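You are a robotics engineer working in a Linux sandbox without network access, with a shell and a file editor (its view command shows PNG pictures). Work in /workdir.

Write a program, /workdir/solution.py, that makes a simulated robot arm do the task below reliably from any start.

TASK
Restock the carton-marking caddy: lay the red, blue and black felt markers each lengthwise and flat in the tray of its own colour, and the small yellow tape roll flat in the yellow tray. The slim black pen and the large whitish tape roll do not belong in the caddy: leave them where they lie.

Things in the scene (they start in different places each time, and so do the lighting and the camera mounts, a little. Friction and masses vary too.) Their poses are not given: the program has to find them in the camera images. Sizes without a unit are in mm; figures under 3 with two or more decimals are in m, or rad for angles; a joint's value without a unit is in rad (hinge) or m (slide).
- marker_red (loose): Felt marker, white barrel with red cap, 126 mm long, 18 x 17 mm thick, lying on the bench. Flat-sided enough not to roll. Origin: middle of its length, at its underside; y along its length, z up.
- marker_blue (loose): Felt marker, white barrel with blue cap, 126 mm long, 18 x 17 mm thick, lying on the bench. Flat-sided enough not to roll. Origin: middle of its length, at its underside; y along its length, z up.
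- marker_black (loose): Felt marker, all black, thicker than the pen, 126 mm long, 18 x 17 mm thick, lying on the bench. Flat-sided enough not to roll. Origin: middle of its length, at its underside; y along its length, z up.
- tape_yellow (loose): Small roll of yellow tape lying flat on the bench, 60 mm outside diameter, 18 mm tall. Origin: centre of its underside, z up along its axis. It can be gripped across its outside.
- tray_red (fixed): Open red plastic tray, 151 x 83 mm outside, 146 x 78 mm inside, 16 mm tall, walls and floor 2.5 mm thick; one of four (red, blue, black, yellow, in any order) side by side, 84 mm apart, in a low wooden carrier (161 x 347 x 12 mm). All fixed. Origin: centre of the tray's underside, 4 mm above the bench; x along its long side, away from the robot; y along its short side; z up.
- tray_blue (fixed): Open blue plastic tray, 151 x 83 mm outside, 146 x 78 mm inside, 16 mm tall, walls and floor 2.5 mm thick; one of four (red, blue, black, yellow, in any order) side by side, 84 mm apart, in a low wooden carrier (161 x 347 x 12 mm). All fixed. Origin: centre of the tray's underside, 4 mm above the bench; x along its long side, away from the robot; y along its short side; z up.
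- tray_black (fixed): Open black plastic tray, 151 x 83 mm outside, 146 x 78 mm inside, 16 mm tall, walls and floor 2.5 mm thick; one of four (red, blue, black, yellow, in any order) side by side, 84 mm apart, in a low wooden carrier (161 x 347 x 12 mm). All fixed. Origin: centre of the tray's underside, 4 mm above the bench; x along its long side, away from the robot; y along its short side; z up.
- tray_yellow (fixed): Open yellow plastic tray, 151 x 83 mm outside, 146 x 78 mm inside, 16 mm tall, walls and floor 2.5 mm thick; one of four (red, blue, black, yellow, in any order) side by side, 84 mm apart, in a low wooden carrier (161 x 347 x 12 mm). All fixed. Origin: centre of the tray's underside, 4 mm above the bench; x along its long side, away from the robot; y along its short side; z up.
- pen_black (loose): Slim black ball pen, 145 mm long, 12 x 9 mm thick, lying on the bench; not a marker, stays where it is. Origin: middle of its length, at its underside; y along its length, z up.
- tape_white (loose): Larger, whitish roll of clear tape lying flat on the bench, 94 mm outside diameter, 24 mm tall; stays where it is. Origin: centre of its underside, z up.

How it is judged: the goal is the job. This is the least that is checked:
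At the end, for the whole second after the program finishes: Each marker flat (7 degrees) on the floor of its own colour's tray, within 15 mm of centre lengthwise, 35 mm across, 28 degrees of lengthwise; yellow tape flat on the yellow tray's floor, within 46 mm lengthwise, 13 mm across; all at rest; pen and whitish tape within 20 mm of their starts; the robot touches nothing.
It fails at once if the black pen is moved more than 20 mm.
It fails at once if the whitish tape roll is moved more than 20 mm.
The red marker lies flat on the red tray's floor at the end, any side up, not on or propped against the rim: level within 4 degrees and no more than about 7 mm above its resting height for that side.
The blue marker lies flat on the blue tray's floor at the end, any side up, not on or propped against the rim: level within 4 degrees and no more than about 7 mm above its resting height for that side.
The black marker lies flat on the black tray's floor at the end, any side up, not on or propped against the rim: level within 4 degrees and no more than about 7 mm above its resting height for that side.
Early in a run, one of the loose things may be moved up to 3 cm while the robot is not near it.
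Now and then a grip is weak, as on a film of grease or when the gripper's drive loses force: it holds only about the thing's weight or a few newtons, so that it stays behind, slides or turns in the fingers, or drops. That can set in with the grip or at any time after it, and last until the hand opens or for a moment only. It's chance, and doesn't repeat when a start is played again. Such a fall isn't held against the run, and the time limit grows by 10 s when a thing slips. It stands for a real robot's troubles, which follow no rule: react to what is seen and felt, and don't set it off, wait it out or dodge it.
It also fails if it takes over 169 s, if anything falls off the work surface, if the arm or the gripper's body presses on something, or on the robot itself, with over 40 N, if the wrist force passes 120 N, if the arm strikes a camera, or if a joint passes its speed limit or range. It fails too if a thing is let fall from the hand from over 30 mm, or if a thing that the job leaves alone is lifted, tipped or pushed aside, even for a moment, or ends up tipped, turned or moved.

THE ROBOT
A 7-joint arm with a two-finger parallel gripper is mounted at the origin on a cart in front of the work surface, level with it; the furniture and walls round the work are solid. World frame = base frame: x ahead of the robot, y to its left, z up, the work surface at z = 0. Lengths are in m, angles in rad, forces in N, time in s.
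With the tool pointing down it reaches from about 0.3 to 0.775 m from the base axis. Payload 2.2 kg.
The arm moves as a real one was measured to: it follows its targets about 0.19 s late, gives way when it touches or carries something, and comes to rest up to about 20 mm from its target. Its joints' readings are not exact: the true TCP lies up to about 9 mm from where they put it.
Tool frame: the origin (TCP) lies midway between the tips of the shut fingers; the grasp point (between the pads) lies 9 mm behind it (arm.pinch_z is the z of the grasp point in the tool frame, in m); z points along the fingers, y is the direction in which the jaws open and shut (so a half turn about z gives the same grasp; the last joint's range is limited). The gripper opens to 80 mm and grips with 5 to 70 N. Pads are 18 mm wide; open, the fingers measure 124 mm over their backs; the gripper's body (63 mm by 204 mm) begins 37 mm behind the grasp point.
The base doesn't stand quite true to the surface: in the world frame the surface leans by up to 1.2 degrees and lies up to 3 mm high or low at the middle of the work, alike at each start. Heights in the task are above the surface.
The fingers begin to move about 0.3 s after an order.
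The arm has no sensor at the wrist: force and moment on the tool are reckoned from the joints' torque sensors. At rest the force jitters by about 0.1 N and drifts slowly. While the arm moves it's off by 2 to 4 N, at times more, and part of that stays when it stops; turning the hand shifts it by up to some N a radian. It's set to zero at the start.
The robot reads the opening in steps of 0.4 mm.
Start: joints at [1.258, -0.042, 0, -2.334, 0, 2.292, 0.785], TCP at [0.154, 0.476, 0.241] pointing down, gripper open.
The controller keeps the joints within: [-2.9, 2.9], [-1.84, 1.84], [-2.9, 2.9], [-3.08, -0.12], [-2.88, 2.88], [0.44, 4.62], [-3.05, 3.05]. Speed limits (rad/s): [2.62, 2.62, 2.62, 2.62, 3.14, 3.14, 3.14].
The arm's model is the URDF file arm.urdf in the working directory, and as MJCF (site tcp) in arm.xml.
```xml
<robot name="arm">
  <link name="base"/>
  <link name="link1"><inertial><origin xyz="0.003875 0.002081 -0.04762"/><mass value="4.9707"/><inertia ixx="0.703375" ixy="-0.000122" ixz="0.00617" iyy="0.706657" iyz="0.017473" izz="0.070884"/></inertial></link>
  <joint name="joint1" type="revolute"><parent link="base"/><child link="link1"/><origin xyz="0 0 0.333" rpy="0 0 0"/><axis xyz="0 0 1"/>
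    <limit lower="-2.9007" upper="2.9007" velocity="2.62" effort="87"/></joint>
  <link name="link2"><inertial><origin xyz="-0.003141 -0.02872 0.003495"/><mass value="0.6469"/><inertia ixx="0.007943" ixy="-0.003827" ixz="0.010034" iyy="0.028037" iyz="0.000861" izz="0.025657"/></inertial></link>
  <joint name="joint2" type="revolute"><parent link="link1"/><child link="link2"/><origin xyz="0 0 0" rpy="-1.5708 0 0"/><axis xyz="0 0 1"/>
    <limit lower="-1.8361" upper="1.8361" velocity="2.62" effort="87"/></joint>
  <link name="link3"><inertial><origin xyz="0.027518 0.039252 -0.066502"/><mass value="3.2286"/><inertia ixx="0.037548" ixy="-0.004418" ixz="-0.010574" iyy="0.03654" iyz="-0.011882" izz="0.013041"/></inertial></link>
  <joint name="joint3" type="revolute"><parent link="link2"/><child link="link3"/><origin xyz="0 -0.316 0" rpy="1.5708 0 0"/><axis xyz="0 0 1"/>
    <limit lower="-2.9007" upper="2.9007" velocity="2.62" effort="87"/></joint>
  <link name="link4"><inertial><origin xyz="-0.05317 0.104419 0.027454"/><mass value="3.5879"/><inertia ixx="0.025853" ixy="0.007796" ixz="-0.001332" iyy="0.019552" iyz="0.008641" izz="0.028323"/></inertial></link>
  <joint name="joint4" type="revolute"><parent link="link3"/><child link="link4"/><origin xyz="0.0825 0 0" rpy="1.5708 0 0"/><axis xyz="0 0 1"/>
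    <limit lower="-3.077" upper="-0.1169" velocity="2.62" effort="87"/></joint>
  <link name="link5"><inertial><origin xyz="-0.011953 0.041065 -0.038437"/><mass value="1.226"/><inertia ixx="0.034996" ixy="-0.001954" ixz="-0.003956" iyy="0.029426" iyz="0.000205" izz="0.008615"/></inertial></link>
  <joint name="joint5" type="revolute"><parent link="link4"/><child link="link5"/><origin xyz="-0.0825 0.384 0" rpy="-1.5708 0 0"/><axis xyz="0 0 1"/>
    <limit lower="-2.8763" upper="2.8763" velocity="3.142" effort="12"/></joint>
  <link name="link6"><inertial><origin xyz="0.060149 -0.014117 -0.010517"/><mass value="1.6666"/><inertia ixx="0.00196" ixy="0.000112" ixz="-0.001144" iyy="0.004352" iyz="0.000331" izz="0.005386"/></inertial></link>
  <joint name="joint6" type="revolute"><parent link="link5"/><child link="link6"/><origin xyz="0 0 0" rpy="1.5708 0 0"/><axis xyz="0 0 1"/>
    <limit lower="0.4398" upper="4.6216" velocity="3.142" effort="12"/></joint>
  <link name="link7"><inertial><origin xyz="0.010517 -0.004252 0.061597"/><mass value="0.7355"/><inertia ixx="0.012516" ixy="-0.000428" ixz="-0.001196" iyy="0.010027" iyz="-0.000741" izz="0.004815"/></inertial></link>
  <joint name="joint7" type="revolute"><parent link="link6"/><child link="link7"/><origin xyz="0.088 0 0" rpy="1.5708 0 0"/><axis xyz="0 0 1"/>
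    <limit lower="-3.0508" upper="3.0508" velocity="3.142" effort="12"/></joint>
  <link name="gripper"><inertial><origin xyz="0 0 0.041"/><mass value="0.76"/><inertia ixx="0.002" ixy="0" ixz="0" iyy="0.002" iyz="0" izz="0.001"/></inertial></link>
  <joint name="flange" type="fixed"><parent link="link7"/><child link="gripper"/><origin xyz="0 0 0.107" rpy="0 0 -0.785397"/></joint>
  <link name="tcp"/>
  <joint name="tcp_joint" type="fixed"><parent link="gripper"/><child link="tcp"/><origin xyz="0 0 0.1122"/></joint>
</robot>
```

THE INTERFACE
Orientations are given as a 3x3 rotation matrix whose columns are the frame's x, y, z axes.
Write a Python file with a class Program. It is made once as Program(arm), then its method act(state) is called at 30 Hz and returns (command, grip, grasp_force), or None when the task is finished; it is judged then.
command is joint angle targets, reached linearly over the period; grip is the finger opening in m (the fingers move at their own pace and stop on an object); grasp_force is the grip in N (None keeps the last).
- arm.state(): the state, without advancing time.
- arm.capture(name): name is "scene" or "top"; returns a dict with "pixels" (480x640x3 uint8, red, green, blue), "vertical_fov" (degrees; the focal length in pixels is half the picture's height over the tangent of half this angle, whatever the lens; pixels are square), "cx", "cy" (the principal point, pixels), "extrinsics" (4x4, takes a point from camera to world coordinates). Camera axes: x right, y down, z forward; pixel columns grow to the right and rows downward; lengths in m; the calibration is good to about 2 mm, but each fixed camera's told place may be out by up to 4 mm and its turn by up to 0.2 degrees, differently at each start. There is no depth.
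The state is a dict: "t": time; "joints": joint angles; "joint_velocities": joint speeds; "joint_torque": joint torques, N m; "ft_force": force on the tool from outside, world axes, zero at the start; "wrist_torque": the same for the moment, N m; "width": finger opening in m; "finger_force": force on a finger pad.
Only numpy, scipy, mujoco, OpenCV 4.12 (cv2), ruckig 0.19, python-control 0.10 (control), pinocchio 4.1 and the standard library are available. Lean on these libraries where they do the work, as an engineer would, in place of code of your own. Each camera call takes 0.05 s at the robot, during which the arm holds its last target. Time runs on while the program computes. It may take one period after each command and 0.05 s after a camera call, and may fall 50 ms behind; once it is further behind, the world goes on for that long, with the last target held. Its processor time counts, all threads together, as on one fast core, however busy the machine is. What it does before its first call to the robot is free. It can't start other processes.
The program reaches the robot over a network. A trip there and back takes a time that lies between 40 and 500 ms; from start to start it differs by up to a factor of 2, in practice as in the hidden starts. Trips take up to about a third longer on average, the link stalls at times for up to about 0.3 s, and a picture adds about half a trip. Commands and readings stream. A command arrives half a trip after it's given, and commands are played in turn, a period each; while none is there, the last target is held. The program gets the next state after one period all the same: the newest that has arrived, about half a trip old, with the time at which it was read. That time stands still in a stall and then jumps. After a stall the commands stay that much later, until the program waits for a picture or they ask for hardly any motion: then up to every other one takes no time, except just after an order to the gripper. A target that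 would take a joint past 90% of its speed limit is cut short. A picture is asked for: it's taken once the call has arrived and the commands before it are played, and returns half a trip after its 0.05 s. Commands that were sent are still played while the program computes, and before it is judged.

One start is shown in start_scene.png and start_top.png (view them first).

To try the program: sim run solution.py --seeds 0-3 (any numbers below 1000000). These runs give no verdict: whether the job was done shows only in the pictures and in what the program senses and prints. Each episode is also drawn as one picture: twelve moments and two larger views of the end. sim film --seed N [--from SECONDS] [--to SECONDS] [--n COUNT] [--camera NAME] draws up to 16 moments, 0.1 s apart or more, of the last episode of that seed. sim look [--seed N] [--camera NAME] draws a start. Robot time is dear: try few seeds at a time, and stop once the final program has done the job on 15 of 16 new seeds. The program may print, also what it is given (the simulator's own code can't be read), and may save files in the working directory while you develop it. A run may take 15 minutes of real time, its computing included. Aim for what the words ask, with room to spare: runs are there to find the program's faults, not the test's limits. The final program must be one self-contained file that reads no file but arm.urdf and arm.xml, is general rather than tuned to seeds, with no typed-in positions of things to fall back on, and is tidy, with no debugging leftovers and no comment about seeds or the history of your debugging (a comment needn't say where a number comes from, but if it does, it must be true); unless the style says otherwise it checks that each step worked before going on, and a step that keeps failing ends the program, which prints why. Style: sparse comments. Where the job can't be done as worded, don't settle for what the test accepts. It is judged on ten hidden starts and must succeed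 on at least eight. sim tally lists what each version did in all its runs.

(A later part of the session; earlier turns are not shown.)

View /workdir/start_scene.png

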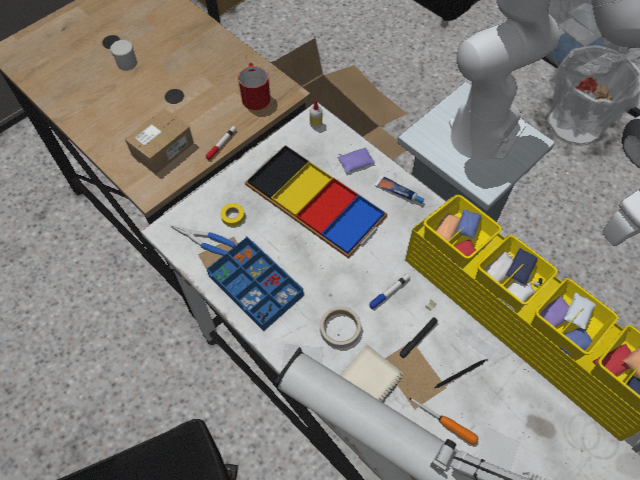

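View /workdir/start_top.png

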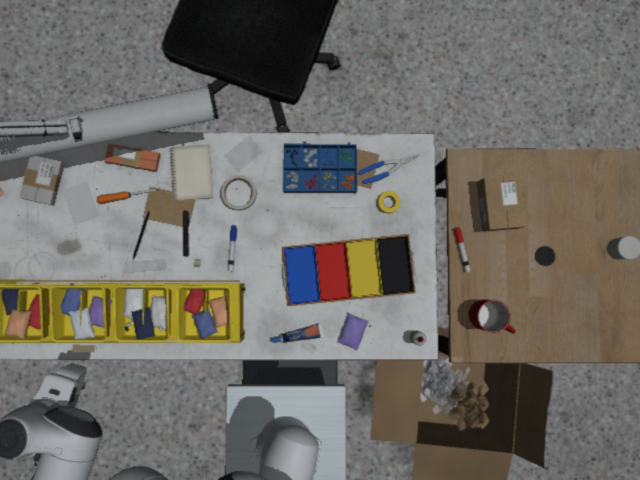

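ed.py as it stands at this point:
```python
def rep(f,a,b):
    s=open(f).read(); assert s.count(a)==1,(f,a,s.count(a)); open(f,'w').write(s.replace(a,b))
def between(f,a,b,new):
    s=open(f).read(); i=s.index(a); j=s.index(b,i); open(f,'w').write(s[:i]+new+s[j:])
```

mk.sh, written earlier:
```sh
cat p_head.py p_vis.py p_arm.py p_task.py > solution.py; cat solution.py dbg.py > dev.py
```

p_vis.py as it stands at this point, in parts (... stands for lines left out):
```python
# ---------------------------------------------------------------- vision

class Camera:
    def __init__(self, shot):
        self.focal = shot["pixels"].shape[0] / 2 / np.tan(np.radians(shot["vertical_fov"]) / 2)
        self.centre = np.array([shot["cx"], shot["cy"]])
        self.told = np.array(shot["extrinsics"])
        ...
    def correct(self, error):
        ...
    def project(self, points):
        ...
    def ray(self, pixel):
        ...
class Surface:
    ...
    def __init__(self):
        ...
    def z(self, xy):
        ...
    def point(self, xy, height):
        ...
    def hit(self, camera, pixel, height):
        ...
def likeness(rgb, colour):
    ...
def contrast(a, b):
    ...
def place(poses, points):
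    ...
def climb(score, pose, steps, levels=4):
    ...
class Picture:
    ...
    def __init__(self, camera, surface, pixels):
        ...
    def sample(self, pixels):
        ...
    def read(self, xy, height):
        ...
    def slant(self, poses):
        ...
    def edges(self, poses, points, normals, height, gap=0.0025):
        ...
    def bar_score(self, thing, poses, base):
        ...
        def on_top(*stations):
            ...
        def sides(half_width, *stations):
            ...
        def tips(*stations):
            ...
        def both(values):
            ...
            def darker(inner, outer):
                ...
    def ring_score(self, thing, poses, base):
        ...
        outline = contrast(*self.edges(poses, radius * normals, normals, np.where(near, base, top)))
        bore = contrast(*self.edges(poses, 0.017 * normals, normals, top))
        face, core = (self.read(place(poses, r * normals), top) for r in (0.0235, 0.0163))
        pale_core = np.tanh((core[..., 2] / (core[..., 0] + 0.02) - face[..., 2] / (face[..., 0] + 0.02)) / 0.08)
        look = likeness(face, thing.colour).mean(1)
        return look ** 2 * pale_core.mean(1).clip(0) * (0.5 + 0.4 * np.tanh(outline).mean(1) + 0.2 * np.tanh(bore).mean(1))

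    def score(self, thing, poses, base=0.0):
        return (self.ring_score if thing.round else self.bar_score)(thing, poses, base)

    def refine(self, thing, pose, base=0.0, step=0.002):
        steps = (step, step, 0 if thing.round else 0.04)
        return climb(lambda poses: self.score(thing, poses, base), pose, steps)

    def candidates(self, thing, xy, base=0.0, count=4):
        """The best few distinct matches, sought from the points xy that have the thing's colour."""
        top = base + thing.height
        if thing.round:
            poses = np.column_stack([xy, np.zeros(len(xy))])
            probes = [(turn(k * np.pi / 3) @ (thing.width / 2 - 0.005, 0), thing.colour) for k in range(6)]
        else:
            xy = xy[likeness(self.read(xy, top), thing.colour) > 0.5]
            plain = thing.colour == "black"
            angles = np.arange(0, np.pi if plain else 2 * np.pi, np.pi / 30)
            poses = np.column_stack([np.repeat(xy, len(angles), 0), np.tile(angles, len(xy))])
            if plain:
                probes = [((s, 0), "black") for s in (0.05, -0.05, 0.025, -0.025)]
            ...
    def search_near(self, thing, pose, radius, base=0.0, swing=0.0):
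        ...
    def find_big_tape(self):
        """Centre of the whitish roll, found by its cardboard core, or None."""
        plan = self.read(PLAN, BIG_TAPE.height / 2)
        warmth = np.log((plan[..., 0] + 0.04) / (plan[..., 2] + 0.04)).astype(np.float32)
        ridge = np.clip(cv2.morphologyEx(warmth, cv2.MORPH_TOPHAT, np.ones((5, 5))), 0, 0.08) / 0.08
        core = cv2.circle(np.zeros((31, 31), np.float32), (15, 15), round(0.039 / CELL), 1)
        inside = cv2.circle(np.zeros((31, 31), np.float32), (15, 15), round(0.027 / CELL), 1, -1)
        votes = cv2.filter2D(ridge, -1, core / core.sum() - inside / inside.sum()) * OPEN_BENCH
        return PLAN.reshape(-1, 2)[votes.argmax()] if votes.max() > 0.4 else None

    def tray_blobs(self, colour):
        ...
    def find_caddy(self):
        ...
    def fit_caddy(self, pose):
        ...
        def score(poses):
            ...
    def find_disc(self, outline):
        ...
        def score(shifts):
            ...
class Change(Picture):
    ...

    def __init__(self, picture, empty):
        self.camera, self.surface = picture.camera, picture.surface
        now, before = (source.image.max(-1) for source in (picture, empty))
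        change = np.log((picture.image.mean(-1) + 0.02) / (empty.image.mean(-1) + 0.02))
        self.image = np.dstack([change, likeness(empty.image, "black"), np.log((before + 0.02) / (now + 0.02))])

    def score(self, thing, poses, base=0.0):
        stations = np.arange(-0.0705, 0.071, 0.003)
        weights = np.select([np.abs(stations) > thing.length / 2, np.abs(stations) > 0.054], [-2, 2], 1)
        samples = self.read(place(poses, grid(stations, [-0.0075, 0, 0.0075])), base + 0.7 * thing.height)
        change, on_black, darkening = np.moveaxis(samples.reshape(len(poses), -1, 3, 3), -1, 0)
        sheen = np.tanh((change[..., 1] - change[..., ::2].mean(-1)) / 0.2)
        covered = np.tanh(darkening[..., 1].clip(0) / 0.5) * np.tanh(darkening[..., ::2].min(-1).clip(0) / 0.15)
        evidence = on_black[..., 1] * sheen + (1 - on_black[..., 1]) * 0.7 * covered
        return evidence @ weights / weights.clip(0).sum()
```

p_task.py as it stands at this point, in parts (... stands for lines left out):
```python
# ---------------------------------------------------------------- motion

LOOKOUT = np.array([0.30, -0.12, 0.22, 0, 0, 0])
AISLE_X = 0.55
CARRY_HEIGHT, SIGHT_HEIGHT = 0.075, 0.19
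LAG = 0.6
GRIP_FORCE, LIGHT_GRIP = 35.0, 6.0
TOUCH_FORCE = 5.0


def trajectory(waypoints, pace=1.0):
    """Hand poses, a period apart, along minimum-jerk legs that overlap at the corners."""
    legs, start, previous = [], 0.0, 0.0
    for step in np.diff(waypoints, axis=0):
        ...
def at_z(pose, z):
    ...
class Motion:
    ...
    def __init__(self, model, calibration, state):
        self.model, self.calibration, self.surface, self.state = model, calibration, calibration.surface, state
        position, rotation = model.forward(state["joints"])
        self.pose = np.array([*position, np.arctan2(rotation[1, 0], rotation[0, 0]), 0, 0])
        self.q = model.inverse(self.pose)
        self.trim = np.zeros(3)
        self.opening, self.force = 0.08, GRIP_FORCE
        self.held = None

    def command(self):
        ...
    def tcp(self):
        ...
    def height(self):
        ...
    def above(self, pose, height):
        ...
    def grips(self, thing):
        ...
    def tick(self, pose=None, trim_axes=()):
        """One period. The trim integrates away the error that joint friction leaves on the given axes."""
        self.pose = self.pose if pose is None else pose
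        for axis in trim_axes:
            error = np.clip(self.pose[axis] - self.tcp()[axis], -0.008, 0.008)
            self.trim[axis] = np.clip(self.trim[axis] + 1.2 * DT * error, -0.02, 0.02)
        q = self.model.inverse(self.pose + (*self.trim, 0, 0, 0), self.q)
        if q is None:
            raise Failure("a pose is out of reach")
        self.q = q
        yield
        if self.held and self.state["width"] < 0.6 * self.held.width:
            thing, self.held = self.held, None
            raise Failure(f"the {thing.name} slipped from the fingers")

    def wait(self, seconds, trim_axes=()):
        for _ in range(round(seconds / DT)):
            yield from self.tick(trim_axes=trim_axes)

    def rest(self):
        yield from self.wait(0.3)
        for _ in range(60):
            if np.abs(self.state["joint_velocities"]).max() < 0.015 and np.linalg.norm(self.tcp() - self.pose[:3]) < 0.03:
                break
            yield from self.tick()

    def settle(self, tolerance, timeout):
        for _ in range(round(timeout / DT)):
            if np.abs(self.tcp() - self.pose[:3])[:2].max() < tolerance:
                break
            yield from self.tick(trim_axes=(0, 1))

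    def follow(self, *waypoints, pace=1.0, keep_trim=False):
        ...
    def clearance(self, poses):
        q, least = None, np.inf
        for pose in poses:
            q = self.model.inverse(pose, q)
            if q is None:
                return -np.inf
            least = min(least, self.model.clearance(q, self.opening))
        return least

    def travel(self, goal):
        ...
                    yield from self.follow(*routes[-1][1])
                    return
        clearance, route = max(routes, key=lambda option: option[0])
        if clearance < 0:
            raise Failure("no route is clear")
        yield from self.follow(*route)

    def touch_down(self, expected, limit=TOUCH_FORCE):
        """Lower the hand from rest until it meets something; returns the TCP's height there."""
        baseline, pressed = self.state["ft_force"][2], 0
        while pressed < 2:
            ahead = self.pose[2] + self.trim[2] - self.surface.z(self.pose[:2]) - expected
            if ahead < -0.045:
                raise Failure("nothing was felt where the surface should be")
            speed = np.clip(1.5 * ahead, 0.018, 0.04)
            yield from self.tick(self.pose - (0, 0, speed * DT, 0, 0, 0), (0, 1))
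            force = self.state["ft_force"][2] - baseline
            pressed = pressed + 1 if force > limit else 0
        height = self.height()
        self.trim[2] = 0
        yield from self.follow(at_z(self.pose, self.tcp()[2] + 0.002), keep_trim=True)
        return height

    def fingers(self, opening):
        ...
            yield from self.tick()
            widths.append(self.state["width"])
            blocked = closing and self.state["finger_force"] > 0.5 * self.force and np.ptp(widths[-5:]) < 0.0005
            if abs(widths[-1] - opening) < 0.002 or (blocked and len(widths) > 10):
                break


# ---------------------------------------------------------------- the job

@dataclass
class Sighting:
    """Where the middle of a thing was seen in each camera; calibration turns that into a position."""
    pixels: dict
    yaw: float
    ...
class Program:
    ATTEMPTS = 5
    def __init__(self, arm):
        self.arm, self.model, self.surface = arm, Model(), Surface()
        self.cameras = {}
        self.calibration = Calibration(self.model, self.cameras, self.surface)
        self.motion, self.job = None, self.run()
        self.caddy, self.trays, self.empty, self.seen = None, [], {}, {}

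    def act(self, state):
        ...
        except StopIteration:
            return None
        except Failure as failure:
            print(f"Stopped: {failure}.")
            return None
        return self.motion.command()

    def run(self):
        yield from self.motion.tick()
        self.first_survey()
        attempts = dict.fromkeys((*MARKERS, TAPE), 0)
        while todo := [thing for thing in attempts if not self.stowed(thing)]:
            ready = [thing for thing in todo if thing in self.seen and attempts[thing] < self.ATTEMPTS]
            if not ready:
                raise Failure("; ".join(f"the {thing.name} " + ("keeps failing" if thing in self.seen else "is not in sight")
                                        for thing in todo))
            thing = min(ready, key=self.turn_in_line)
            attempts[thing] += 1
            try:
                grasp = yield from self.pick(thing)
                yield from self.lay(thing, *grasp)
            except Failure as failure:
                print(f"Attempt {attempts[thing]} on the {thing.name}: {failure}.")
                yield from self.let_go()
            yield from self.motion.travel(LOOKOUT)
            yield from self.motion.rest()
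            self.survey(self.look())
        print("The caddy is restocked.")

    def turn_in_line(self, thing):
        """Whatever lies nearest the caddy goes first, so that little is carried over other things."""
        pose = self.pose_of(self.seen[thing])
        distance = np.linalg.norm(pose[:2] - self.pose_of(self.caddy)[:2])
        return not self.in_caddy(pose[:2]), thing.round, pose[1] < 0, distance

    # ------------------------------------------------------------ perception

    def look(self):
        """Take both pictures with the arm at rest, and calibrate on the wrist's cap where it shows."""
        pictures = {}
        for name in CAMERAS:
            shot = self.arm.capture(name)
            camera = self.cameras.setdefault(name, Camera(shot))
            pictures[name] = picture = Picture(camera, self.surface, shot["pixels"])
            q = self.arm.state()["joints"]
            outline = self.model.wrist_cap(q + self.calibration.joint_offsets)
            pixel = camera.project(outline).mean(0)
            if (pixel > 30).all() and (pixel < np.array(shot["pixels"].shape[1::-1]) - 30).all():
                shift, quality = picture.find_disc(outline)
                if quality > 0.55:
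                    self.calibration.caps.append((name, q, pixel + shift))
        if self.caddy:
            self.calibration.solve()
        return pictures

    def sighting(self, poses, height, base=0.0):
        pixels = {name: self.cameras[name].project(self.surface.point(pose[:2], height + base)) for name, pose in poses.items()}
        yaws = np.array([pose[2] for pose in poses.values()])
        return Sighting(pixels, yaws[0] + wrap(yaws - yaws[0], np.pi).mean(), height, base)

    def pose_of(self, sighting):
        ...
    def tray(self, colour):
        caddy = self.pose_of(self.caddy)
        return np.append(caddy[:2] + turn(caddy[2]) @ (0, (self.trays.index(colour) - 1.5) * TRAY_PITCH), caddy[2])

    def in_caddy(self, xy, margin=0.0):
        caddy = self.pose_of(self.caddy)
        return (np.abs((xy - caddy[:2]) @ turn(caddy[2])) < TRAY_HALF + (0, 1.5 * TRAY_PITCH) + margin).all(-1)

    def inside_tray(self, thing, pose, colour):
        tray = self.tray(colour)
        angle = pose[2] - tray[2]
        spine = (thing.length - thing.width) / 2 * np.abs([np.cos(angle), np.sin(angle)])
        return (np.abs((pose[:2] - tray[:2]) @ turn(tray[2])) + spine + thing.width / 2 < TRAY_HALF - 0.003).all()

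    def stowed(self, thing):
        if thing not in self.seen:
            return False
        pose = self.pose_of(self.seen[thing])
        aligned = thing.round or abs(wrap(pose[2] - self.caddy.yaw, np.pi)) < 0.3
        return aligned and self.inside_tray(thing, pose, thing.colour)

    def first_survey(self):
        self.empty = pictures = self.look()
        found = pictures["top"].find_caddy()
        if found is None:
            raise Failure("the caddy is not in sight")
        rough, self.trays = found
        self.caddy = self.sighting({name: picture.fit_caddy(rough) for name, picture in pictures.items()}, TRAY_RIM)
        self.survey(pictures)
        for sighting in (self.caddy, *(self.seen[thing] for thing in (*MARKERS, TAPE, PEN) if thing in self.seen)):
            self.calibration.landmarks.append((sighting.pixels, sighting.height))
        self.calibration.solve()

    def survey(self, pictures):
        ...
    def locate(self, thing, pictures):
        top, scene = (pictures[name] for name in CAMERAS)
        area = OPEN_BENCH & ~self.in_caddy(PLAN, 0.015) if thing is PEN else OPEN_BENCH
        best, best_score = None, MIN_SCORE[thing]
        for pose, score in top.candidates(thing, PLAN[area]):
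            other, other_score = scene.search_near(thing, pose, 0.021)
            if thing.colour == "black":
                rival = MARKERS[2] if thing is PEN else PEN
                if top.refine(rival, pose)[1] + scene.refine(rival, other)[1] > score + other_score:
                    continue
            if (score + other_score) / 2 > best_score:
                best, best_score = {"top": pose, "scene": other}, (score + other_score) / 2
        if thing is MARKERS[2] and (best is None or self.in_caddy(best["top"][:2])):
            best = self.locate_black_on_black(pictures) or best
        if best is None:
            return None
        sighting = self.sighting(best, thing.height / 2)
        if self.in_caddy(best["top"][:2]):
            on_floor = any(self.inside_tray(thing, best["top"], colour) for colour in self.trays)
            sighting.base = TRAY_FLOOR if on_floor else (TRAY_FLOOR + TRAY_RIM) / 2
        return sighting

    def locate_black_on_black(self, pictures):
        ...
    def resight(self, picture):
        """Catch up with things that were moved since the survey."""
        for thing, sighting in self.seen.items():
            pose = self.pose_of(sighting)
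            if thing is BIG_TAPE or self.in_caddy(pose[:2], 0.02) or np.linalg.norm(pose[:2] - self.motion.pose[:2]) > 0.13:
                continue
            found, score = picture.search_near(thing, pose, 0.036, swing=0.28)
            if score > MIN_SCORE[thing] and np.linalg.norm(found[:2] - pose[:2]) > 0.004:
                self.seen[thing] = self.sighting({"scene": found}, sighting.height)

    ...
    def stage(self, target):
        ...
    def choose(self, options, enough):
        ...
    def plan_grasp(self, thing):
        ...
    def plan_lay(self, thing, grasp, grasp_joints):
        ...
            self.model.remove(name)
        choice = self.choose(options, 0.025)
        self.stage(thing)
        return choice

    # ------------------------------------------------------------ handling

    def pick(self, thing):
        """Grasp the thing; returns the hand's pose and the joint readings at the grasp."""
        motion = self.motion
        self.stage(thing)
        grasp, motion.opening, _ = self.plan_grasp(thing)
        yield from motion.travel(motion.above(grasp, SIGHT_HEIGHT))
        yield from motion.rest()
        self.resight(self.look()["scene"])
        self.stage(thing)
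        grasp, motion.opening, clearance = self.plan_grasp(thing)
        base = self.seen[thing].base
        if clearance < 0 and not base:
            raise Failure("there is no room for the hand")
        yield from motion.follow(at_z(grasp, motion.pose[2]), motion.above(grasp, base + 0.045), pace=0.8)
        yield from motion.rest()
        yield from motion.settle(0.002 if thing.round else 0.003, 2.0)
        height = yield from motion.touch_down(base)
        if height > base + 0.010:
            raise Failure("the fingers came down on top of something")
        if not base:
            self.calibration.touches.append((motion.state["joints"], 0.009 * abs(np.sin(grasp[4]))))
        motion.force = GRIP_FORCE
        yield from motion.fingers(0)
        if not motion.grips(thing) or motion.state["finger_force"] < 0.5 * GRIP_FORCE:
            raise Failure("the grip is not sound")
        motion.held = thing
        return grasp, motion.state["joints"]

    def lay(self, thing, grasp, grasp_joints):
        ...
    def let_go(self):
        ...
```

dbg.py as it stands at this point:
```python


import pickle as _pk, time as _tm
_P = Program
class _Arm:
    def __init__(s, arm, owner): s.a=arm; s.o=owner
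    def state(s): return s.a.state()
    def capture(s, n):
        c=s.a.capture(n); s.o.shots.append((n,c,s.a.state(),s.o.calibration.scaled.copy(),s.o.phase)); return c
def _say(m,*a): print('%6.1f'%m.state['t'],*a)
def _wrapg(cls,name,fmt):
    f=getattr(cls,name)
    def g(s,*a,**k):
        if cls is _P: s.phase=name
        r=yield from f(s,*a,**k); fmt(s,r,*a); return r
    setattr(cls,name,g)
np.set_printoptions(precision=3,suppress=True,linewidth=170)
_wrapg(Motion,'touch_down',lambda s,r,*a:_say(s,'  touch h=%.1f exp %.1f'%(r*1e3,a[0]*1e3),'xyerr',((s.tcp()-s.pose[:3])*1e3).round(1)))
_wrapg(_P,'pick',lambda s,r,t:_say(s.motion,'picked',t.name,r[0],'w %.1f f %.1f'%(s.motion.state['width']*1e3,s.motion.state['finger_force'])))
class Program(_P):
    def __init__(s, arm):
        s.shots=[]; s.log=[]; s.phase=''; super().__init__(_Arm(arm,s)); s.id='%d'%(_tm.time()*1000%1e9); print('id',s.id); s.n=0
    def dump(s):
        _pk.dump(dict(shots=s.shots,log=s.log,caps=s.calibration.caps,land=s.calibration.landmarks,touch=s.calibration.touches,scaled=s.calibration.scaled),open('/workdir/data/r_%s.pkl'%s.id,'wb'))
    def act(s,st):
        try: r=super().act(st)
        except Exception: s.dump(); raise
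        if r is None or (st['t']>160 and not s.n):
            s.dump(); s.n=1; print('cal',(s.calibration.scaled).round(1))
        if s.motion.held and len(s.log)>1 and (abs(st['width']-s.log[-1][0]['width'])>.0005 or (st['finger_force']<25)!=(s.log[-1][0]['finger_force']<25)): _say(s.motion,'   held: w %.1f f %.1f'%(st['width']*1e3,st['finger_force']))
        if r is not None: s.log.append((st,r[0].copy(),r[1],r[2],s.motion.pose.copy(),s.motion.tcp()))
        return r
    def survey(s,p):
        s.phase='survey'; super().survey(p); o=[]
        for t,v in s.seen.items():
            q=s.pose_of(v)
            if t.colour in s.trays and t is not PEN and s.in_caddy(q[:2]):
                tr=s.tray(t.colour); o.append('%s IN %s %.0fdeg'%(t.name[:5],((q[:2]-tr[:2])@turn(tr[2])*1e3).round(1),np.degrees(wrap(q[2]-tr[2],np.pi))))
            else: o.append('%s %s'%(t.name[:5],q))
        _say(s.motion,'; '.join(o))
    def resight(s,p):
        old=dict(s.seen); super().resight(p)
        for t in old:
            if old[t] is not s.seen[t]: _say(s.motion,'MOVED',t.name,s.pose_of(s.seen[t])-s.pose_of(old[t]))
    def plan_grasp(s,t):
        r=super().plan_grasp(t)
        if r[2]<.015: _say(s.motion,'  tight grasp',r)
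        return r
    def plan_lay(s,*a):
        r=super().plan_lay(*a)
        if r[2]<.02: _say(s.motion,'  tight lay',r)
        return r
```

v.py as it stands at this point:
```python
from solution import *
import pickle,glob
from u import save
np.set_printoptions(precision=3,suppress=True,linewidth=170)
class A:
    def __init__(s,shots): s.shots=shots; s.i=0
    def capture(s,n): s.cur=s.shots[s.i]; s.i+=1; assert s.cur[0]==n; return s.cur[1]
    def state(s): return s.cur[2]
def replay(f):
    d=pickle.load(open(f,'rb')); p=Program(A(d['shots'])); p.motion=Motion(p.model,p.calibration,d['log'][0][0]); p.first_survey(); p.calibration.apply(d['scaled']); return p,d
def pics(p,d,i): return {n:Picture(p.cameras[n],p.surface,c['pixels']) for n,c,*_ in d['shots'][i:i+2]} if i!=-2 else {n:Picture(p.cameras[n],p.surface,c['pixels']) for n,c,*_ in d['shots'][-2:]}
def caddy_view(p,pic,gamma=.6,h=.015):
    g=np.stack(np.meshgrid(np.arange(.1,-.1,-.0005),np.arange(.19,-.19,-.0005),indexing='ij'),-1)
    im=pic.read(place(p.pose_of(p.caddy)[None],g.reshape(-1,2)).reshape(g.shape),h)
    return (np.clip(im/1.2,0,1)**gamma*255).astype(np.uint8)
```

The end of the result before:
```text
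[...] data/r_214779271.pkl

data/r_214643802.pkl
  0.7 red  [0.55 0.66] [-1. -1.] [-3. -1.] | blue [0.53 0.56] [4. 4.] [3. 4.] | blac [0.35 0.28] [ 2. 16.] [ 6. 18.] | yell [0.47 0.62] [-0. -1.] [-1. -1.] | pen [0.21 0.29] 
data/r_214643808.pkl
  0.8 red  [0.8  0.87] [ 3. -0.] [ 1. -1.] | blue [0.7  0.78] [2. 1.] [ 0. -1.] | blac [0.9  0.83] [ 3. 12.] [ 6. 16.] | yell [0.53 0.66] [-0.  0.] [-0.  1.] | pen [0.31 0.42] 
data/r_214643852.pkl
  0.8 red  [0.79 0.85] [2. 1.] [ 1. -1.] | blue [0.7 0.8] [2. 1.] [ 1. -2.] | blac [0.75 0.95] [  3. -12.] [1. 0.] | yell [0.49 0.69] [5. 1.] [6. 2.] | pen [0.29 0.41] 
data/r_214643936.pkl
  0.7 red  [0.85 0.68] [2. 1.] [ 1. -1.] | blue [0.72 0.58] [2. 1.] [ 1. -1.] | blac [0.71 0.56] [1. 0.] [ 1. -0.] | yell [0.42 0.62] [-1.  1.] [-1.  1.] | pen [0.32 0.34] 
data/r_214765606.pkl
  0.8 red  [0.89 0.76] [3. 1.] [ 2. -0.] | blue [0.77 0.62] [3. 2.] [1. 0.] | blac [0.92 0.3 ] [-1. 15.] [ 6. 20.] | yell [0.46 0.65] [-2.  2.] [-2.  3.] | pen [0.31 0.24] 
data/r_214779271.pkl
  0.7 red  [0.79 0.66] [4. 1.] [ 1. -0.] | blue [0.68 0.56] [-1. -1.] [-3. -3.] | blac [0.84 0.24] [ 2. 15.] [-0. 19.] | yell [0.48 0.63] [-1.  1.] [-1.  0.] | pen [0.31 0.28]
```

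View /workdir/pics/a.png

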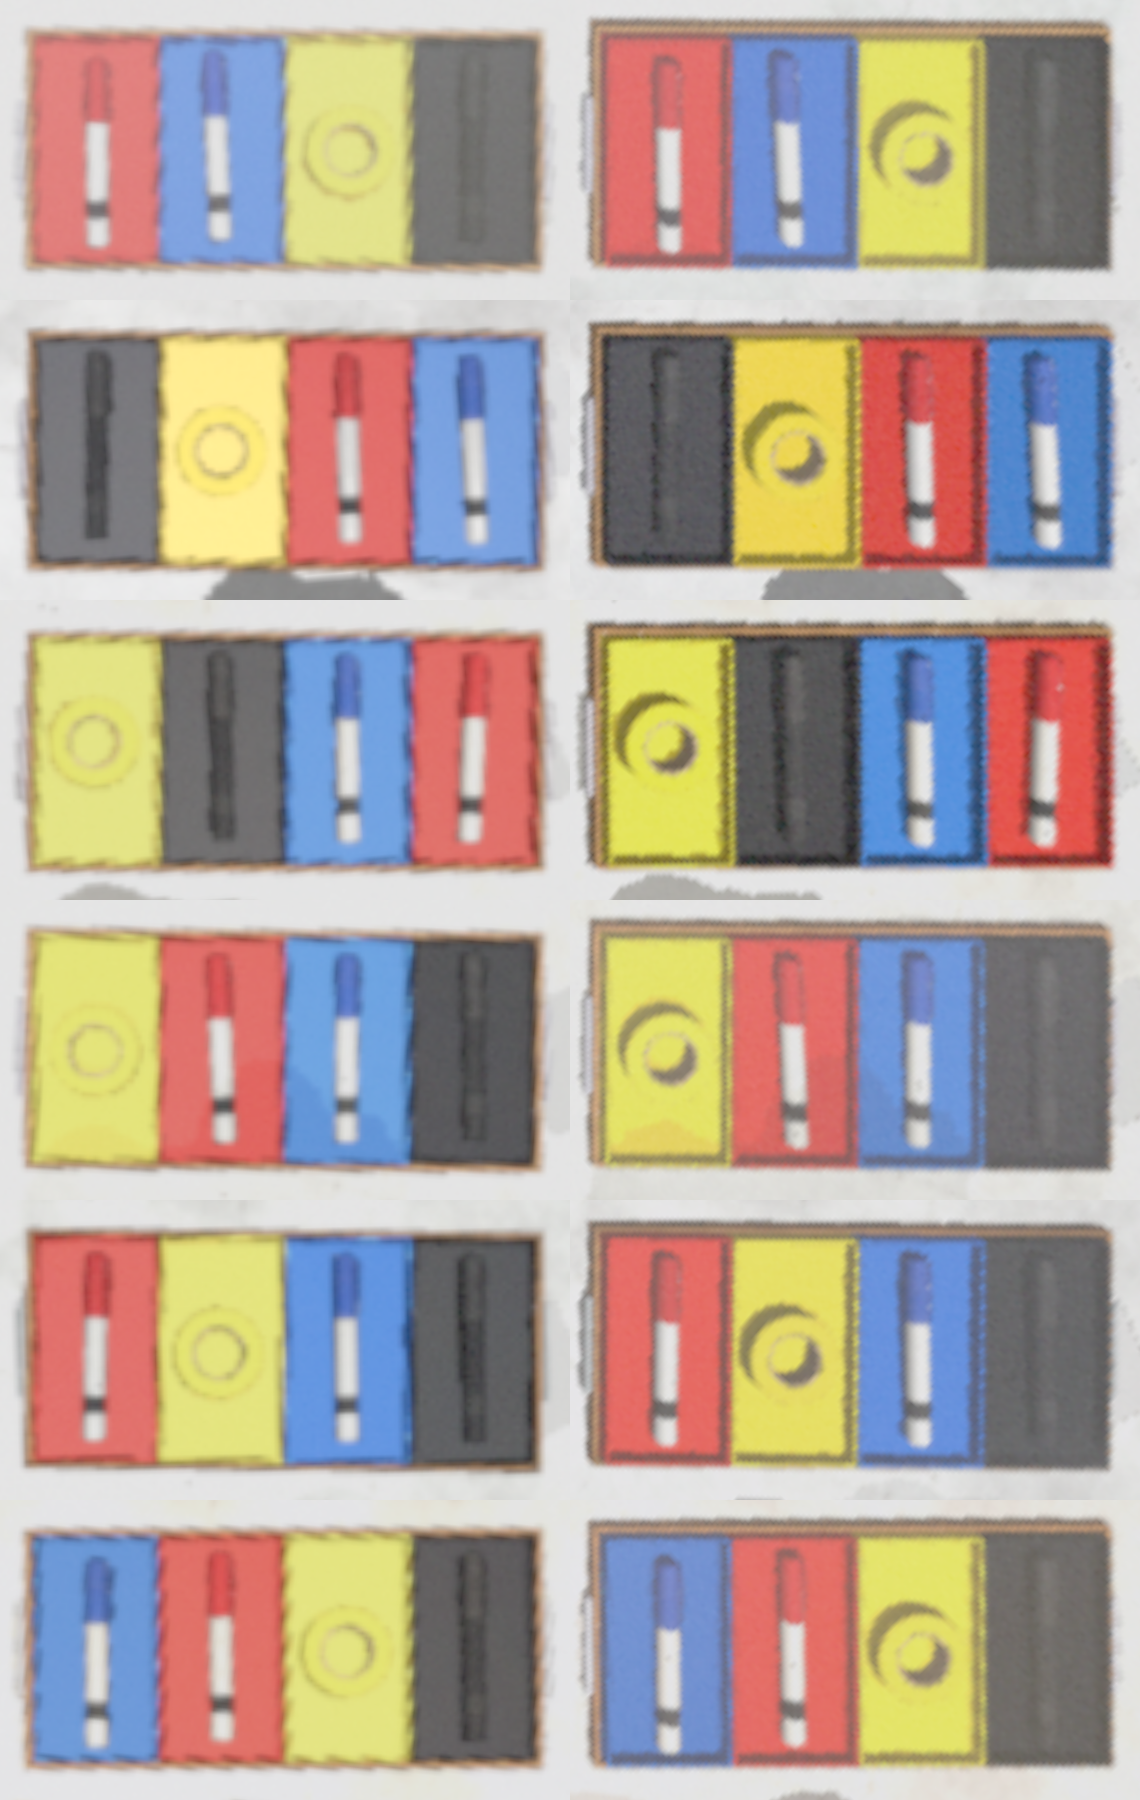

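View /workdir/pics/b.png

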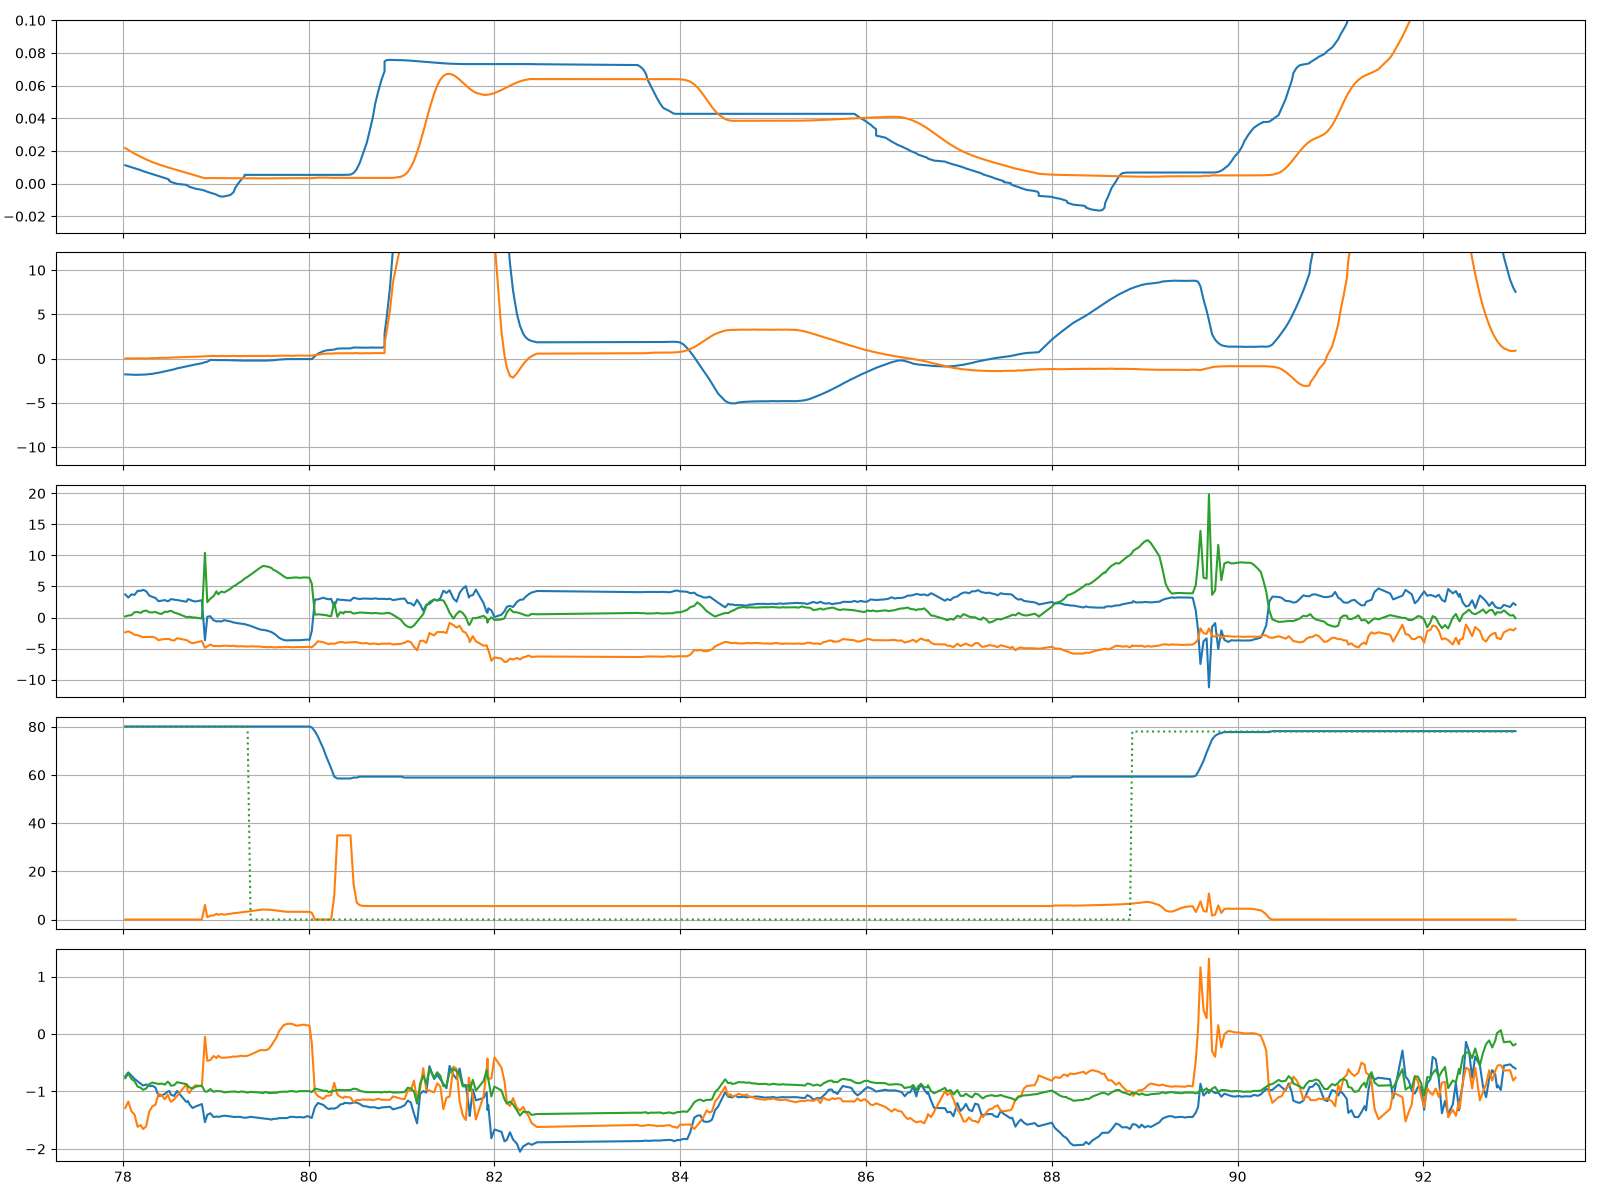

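```bash
cd /workdir; python3 - <<'E'
from ed import *
s=open('p_vis.py').read(); s=s[:s.index('    def score(self, thing, poses, base=0.0):\n        stations = np.arange(-0.0705')]
s+='''    def score(self, thing, poses, base=0.0):
        stations, across = np.arange(-0.0705, 0.071, 0.003), np.linspace(-0.007, 0.007, 5)
        weights = np.select([np.abs(stations) > thing.length / 2, np.abs(stations) > 0.054], [-2, 2], 1)
        samples = self.read(place(poses, grid(stations, across)), base + 0.7 * thing.height)
        change, on_black, darkening = np.moveaxis(samples.reshape(len(poses), len(stations), -1, 3), -1, 0)
        change, on_black = np.tanh(change / 0.15), on_black.min(-1)
        # Lighter or darker than the tray, the marker has the same profile all along its length.
        profile = np.einsum("psa,ps->pa", change, on_black * (weights > 0))
        profile /= np.linalg.norm(profile, axis=1, keepdims=True) + 1e-6
        alike = np.einsum("psa,pa->ps", change, profile) / np.sqrt(len(across))
        covered = np.tanh(darkening.clip(0) / 0.5).mean(-1)
        return (on_black * alike + (1 - on_black) * 0.7 * covered) @ weights / weights.clip(0).sum()


'''
open('p_vis.py','w').write(s)
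T='p_task.py'
rep(T,'LOOKOUT = np.array([0.30, -0.12, 0.22, 0, 0, 0])','LOOKOUT = np.array([0.30, -0.12, 0.22, 0, 0, 0])\nSECOND_LOOKOUT = np.array([0.22, 0.33, 0.27, 0.6, 0, 0])')
rep(T,'LAG = 0.6\n','')
rep(T,'TOUCH_FORCE = 5.0','TOUCH_FORCE = 3.0\nON_RIM = 0.016')
between(T,'    def touch_down(','# -------------------------------------------'+'--------------------- the job','''    def touch_down(self, expected, limit=TOUCH_FORCE, lowest=-np.inf):
        """Lower the hand from rest until it meets something or is at the lowest height; returns its height."""
        baseline, trail = self.state["ft_force"][2], {}
        while True:
            ordered = self.pose[2] - self.surface.z(self.pose[:2])
            if ordered < lowest:
                yield from self.rest()
                return self.height()
            if ordered < expected - 0.045:
                raise Failure("nothing was felt where the surface should be")
            speed = np.clip(1.5 * (ordered - expected), 0.018, 0.04)
            yield from self.tick(self.pose - (0, 0, speed * DT, 0, 0, 0), (0, 1))
            now, force = self.state["t"], self.state["ft_force"][2] - baseline
            trail[now] = height = self.height()
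            earlier = [z for t, z in trail.items() if t < now - 0.15]
            stalled = len(earlier) > 15 and earlier[-1] - height < 0.001
            if force > limit + (0 if stalled else 6):
                break
        yield from self.follow(self.above(self.pose, height + 0.004), keep_trim=True)
        return height

    def fingers(self, opening):
        """Order an opening and wait until the fingers are there or have stopped on something."""
        self.opening, start, widths = opening, self.state["width"], {}
        for _ in range(round(2.5 / DT)):
            yield from self.tick()
            widths[self.state["t"]] = width = self.state["width"]
            stopped = width < start - 0.002 and len(widths) > 4 and np.ptp(list(widths.values())[-4:]) < 0.0005
            if abs(width - opening) < 0.002 or stopped:
                break


''')
rep(T,'self.trim = np.zeros(3)','self.trim = np.zeros(2)')
between(T,'    def tick(','        if q is None:\n            raise Failure("a pose','''    def tick(self, pose=None, trimming=False):
        """One period. The trim integrates away the horizontal error that joint friction leaves."""
        self.pose = self.pose if pose is None else pose
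        if trimming:
            error = np.clip((self.pose[:3] - self.tcp())[:2], -0.008, 0.008)
            self.trim = np.clip(self.trim + 1.3 * DT * error, -0.02, 0.02)
        q = self.model.inverse(self.pose + (*self.trim, 0, 0, 0, 0), self.q)
''')
rep(T,'''    def wait(self, seconds, trim_axes=()):
        for _ in range(round(seconds / DT)):
            yield from self.tick(trim_axes=trim_axes)
''','''    def wait(self, seconds):
        for _ in range(round(seconds / DT)):
            yield from self.tick()
''')
rep(T,'self.tick(trim_axes=(0, 1))','self.tick(trimming=True)')
rep(T,'0, 0, 0), (0, 1))','0, 0, 0), trimming=True)')
rep(T,'''        yield from self.wait(0.3)
        for _ in range(60):''','''        yield from self.wait(0.3)
        for _ in range(round(2 / DT)):''')
between(T,'    def run(self):','    def turn_in_line','''    def run(self):
        self.first_survey((yield from self.look_from(LOOKOUT)))
        attempts = dict.fromkeys((*MARKERS, TAPE), 0)
        while todo := [thing for thing in attempts if thing not in self.done]:
            ready = [thing for thing in todo if thing in self.seen and attempts[thing] < self.ATTEMPTS]
            if not ready:
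                self.survey((yield from self.look_from(SECOND_LOOKOUT)))
                stuck = [thing for thing in todo if thing not in self.seen or attempts[thing] >= self.ATTEMPTS]
                if stuck == todo:
                    raise Failure("; ".join(f"the {thing.name} {'keeps failing' if thing in self.seen else 'is not in sight'}"
                                            for thing in stuck))
                continue
            thing = min(ready, key=self.turn_in_line)
            attempts[thing] += 1
            yield from self.attempt(thing)
            self.survey((yield from self.look_from(LOOKOUT)))
        print("The caddy is restocked.")

    def attempt(self, thing):
        motion, grasp = self.motion, None
        try:
            grasp, opening, clearance = yield from self.approach(thing)
            if clearance < 0.001:
                yield from self.drag_clear(thing, grasp)
            else:
                joints = yield from self.pick(thing, grasp, opening)
                yield from self.lay(thing, grasp, joints)
        except Failure as failure:
            print(f"{motion.state['t']:.0f} s, {thing.name}: {failure}.")
            if motion.held:
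                motion.held = None
                yield from motion.travel(motion.above(grasp, 0.045))
                yield from motion.rest()
                yield from motion.touch_down(self.seen[thing].base)
            if motion.opening == 0 and motion.state["width"] > 0.004:
                yield from motion.fingers(min(motion.state["width"] + 0.016, 0.08))

''')
rep(T,'return not self.in_caddy(pose[:2]), thing.round','return not self.seen[thing].base, thing.round')
rep(T,'''    def sighting(self''','''    def look_from(self, lookout):
        yield from self.motion.travel(lookout)
        yield from self.motion.rest()
        return self.look()

    def sighting(self''')
rep(T,'''    def first_survey(self):
        self.empty = pictures = self.look()
''','''    def first_survey(self, pictures):
        self.empty = pictures
''')
rep(T,'self.caddy, self.trays, self.empty, self.seen = None, [], {}, {}','self.caddy, self.trays, self.empty = None, [], {}\n        self.seen, self.done = {}, set()')
rep(T,'''    def inside_tray(self, thing, pose, colour):''','''    def inside_tray(self, thing, pose, colour):
        """Whether it lies wholly between the tray's walls. A thing once found there gets the benefit of the doubt."""''')
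rep(T,'''        return (np.abs((pose[:2] - tray[:2]) @ turn(tray[2])) + spine + thing.width / 2 < TRAY_HALF - 0.003).all()''','''        room = TRAY_HALF - 0.003 + (0.003 if thing in self.done else 0, 0.003 if thing in self.done or not thing.round else 0)
        return (np.abs((pose[:2] - tray[:2]) @ turn(tray[2])) + spine + thing.width / 2 < room).all()''')
rep(T,'''        if thing not in self.seen:
            return False
        pose = self.pose_of(self.seen[thing])
        aligned''','''        pose = self.pose_of(self.seen[thing])
        aligned''')
rep(T,'''BIG_TAPE.height / 2)

    def locate(''','''BIG_TAPE.height / 2)
        self.done = {thing for thing in (*MARKERS, TAPE) if thing in self.seen and self.stowed(thing)}

    def locate(''')
between(T,'        if self.in_caddy(best["top"][:2]):\n            on_floor','        return sighting','''        pose = best["top"]
        spine = place(pose[None], grid(np.array([-0.5, 0, 0.5]) * (thing.length - thing.width), [0]))[0]
        if any(self.inside_tray(thing, pose, colour) for colour in self.trays):
            sighting.base = TRAY_FLOOR
        elif thing is not PEN and self.in_caddy(spine, thing.width / 2 - 0.003).any():
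            sighting.base = ON_RIM
''')
rep(T,'if thing is BIG_TAPE or self.in_caddy(pose[:2], 0.02) or','if thing is BIG_TAPE or sighting.base or')
s=open(T).read(); s=s[:s.index('    def pick(self, thing):')]
s+='''    def approach(self, thing):
        """Stop above the thing for a fresh look, and plan the grasp from that."""
        self.stage(thing)
        grasp, self.motion.opening, _ = self.plan_grasp(thing)
        pictures = yield from self.look_from(self.motion.above(grasp, SIGHT_HEIGHT))
        self.resight(pictures["scene"])
        self.stage(thing)
        return self.plan_grasp(thing)

    def come_down(self, pose, height, tolerance):
        motion = self.motion
        yield from motion.follow(at_z(pose, motion.pose[2]), motion.above(pose, height), pace=0.8)
        yield from motion.rest()
        yield from motion.settle(tolerance, 2.5)

    def drag_clear(self, thing, grasp):
        """There is no room for a finger beside the thing: draw it away with the shut fingers."""
        motion, sighting = self.motion, self.seen[thing]
        pose = self.pose_of(sighting)

        def room(heading):
            hand = np.array([*pose[:2], grasp[2], wrap(heading - np.pi / 2, np.pi), 0, 0])
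            step = np.array([np.cos(heading), np.sin(heading), 0, 0, 0, 0])
            joints = [self.model.inverse(hand + distance * step) for distance in (0.008, 0.016, 0.024)]
            return sum(-1 if q is None else self.model.clearance(q, thing.width) for q in joints)

        headings = self.caddy.yaw + np.arange(8) * np.pi / 4 if thing.round else pose[2] + np.array([-0.5, 0.5]) * np.pi
        heading = max(headings, key=room)
        start = np.array([*pose[:2], grasp[2] + (0 if thing.round else thing.height), *grasp[3:]])
        stroke = (0.03 if thing.round else 0.022) * np.array([np.cos(heading), np.sin(heading), 0, 0, 0, 0])
        motion.opening = 0
        if motion.clearance([start, start + stroke]) < 0:
            raise Failure("there is no room for the hand")
        yield from self.come_down(start, sighting.base + 0.05, 0.002)
        yield from motion.touch_down(sighting.base + (0 if thing.round else thing.height))
        pressing = motion.pose + (0, 0, 0.002 if thing.round else -0.009, 0, 0, 0)
        yield from motion.follow(pressing, keep_trim=True)
        yield from motion.follow(pressing + stroke, pace=0.25, keep_trim=True)
        yield from motion.rest()

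    def pick(self, thing, grasp, opening):
        """Grasp the thing; returns the joint readings at the grasp."""
        motion, base = self.motion, self.seen[thing].base
        motion.opening, motion.force = opening, GRIP_FORCE
        yield from self.come_down(grasp, base + 0.04, 0.002 if thing.round or base else 0.004)
        height = yield from motion.touch_down(base, lowest=base - 0.002 if base == ON_RIM else -np.inf)
        if height > base + 0.009:
            raise Failure("the fingers came down on top of something")
        if not base:
            self.calibration.touches.append((motion.state["joints"], 0.009 * abs(np.sin(grasp[4]))))
        for _ in range(2):
            yield from motion.fingers(0)
            if not motion.grips(thing):
                raise Failure("the fingers did not close on it")
            if motion.state["finger_force"] > 0.5 * GRIP_FORCE:
                motion.held = thing
                return motion.state["joints"]
            yield from motion.fingers(opening)
        raise Failure("the grip is weak")

    def lay(self, thing, grasp, grasp_joints):
        motion = self.motion
        goal, opening, _ = self.plan_lay(thing, grasp, grasp_joints)
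        if self.done:
            yield from motion.travel(motion.above(goal, CARRY_HEIGHT))
        else:
            yield from self.look_from(motion.above(goal, CARRY_HEIGHT))
            goal, opening, _ = self.plan_lay(thing, grasp, grasp_joints)
        yield from self.come_down(goal, 0.045, 0.002)
        height = yield from motion.touch_down(TRAY_FLOOR)
        if height > TRAY_FLOOR + 0.007:
            # It has slid or turned in the fingers; in a light grip the tray's floor pushes it level again.
            motion.force = LIGHT_GRIP
            yield from motion.wait(0.6)
            height = yield from motion.touch_down(TRAY_FLOOR, 2 * TOUCH_FORCE)
            motion.force = GRIP_FORCE
        if height > TRAY_FLOOR + 0.022:
            raise Failure("something is in the way in its tray")
        motion.held = None
        yield from motion.fingers(opening)
        yield from motion.follow(motion.above(motion.pose, 0.04), pace=0.6, keep_trim=True)
'''
open(T,'w').write(s)
rep('dbg.py',"lambda s,r,t:_say(s.motion,'picked',t.name,r[0],","lambda s,r,t,g,o:_say(s.motion,'picked',t.name,g,o,")
rep('dbg.py',"class Program(_P):","_wrapg(_P,'drag_clear',lambda s,r,t,g:_say(s.motion,'dragged',t.name))\nclass Program(_P):")
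rep('dbg.py',"if r[2]<.015:","if r[2]<.012:"); rep('dbg.py',"if r[2]<.02:","if r[2]<.015:")
rep('v.py','p.first_survey()','p.first_survey(p.look())')
E
sh mk.sh; cat > t3.py <<'E'
from v import *
for f in sorted(glob.glob('data/r_*')):
    p,d=replay(f); print(f)
    idx=[i for i in range(0,len(d['shots']),2) if i==0 or np.linalg.norm(p.model.forward(d['shots'][i][2]['joints'])[0]-LOOKOUT[:3])<.04]
    marker=MARKERS[2];shifts=np.arange(-0.048, 0.049, 0.004);out=[]
    for i in idx[1:]:
        P=pics(p,d,i);top,scene=(Change(P[n],p.empty[n]) for n in CAMERAS);tr=p.tray('black')
        poses = tr + grid(shifts[::3], shifts, np.arange(-np.pi / 2, np.pi / 2, np.pi / 40))
        a, s = top.search_near(marker, poses[top.score(marker, poses).argmax()], 0.012,base=.0065, swing=0.07)
        b,s2=scene.search_near(marker,a,.009,base=.0065)
        print('   %.2f %.2f'%(s,s2),((a[:2]-tr[:2])@turn(tr[2])*1e3).round(0),((b[:2]-tr[:2])@turn(tr[2])*1e3).round(0),round(np.degrees(wrap(a[2]-tr[2],np.pi))))
E
time python3 t3.py
```

```text
data/r_214316135.pkl
   0.18 0.23 [-45.  34.] [-43.  41.] -85
   0.68 0.78 [-2.  7.] [-2.  5.] 0
   0.71 0.80 [-2.  7.] [-2.  6.] 1
   0.69 0.79 [-3. 13.] [-2.  5.] 1
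data/r_214316194.pkl
   0.08 0.15 [ 38. -12.] [ 38. -18.] -43
   0.74 0.86 [ 2. -4.] [1. 0.] -2
   0.73 0.89 [ 2. -4.] [2. 2.] -1
   0.72 0.89 [ 2. -4.] [2. 1.] -2
data/r_214316264.pkl
   0.14 0.12 [25. 45.] [33. 42.] 53
   0.42 0.49 [3. 3.] [1. 6.] -1
   0.44 0.49 [3. 3.] [0. 5.] -1
   0.45 0.48 [3. 3.] [1. 5.] 0
data/r_214643802.pkl
   0.05 0.08 [-25.   1.] [-22.   4.] -6
   0.05 0.07 [15. 11.] [15. 22.] 5
   0.57 0.54 [2. 3.] [-1.  3.] 1
   0.57 0.54 [2. 3.] [1. 4.] 0
   0.57 0.54 [2. 3.] [-0.  4.] 0
   0.57 0.54 [2. 3.] [-1.  3.] 0
   0.56 0.54 [2. 3.] [-0.  5.] 0
data/r_214643808.pkl
   0.94 0.65 [ 3. -1.] [7. 7.] 0
   0.94 0.63 [ 3. -1.] [8. 4.] 0
   0.95 0.65 [ 3. -1.] [6. 4.] 0
   0.94 0.64 [ 3. -1.] [6. 4.] 0
data/r_214643852.pkl
   0.04 0.11 [ 58. -33.] [ 61. -37.] -4
   0.12 0.17 [-43. -32.] [-40. -30.] -83
   0.94 0.75 [2. 1.] [0. 5.] 1
   0.94 0.74 [1. 1.] [3. 6.] 1
data/r_214643936.pkl
   0.13 0.13 [-18.  35.] [-20.  42.] -71
   0.69 0.46 [3. 2.] [0. 4.] 1
   0.69 0.48 [3. 2.] [1. 4.] 1
   0.69 0.46 [3. 2.] [1. 4.] 1
data/r_214765606.pkl
   0.14 0.15 [18. 48.] [12. 51.] 54
   0.92 0.46 [1. 3.] [6. 5.] 1
   0.93 0.47 [1. 3.] [3. 6.] 1
   0.94 0.48 [1. 2.] [5. 5.] 1
data/r_214779271.pkl
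   0.05 0.09 [10. -4.] [10. -0.] 19
   0.05 0.05 [ 46. -19.] [ 49. -23.] -9
   0.87 0.43 [2. 3.] [-0.  3.] 1
   0.85 0.44 [2. 3.] [-1.  4.] 1
   0.86 0.41 [2. 3.] [-2.  4.] 1

real	0m19.144s
user	0m17.461s
sys	0m2.153s
```

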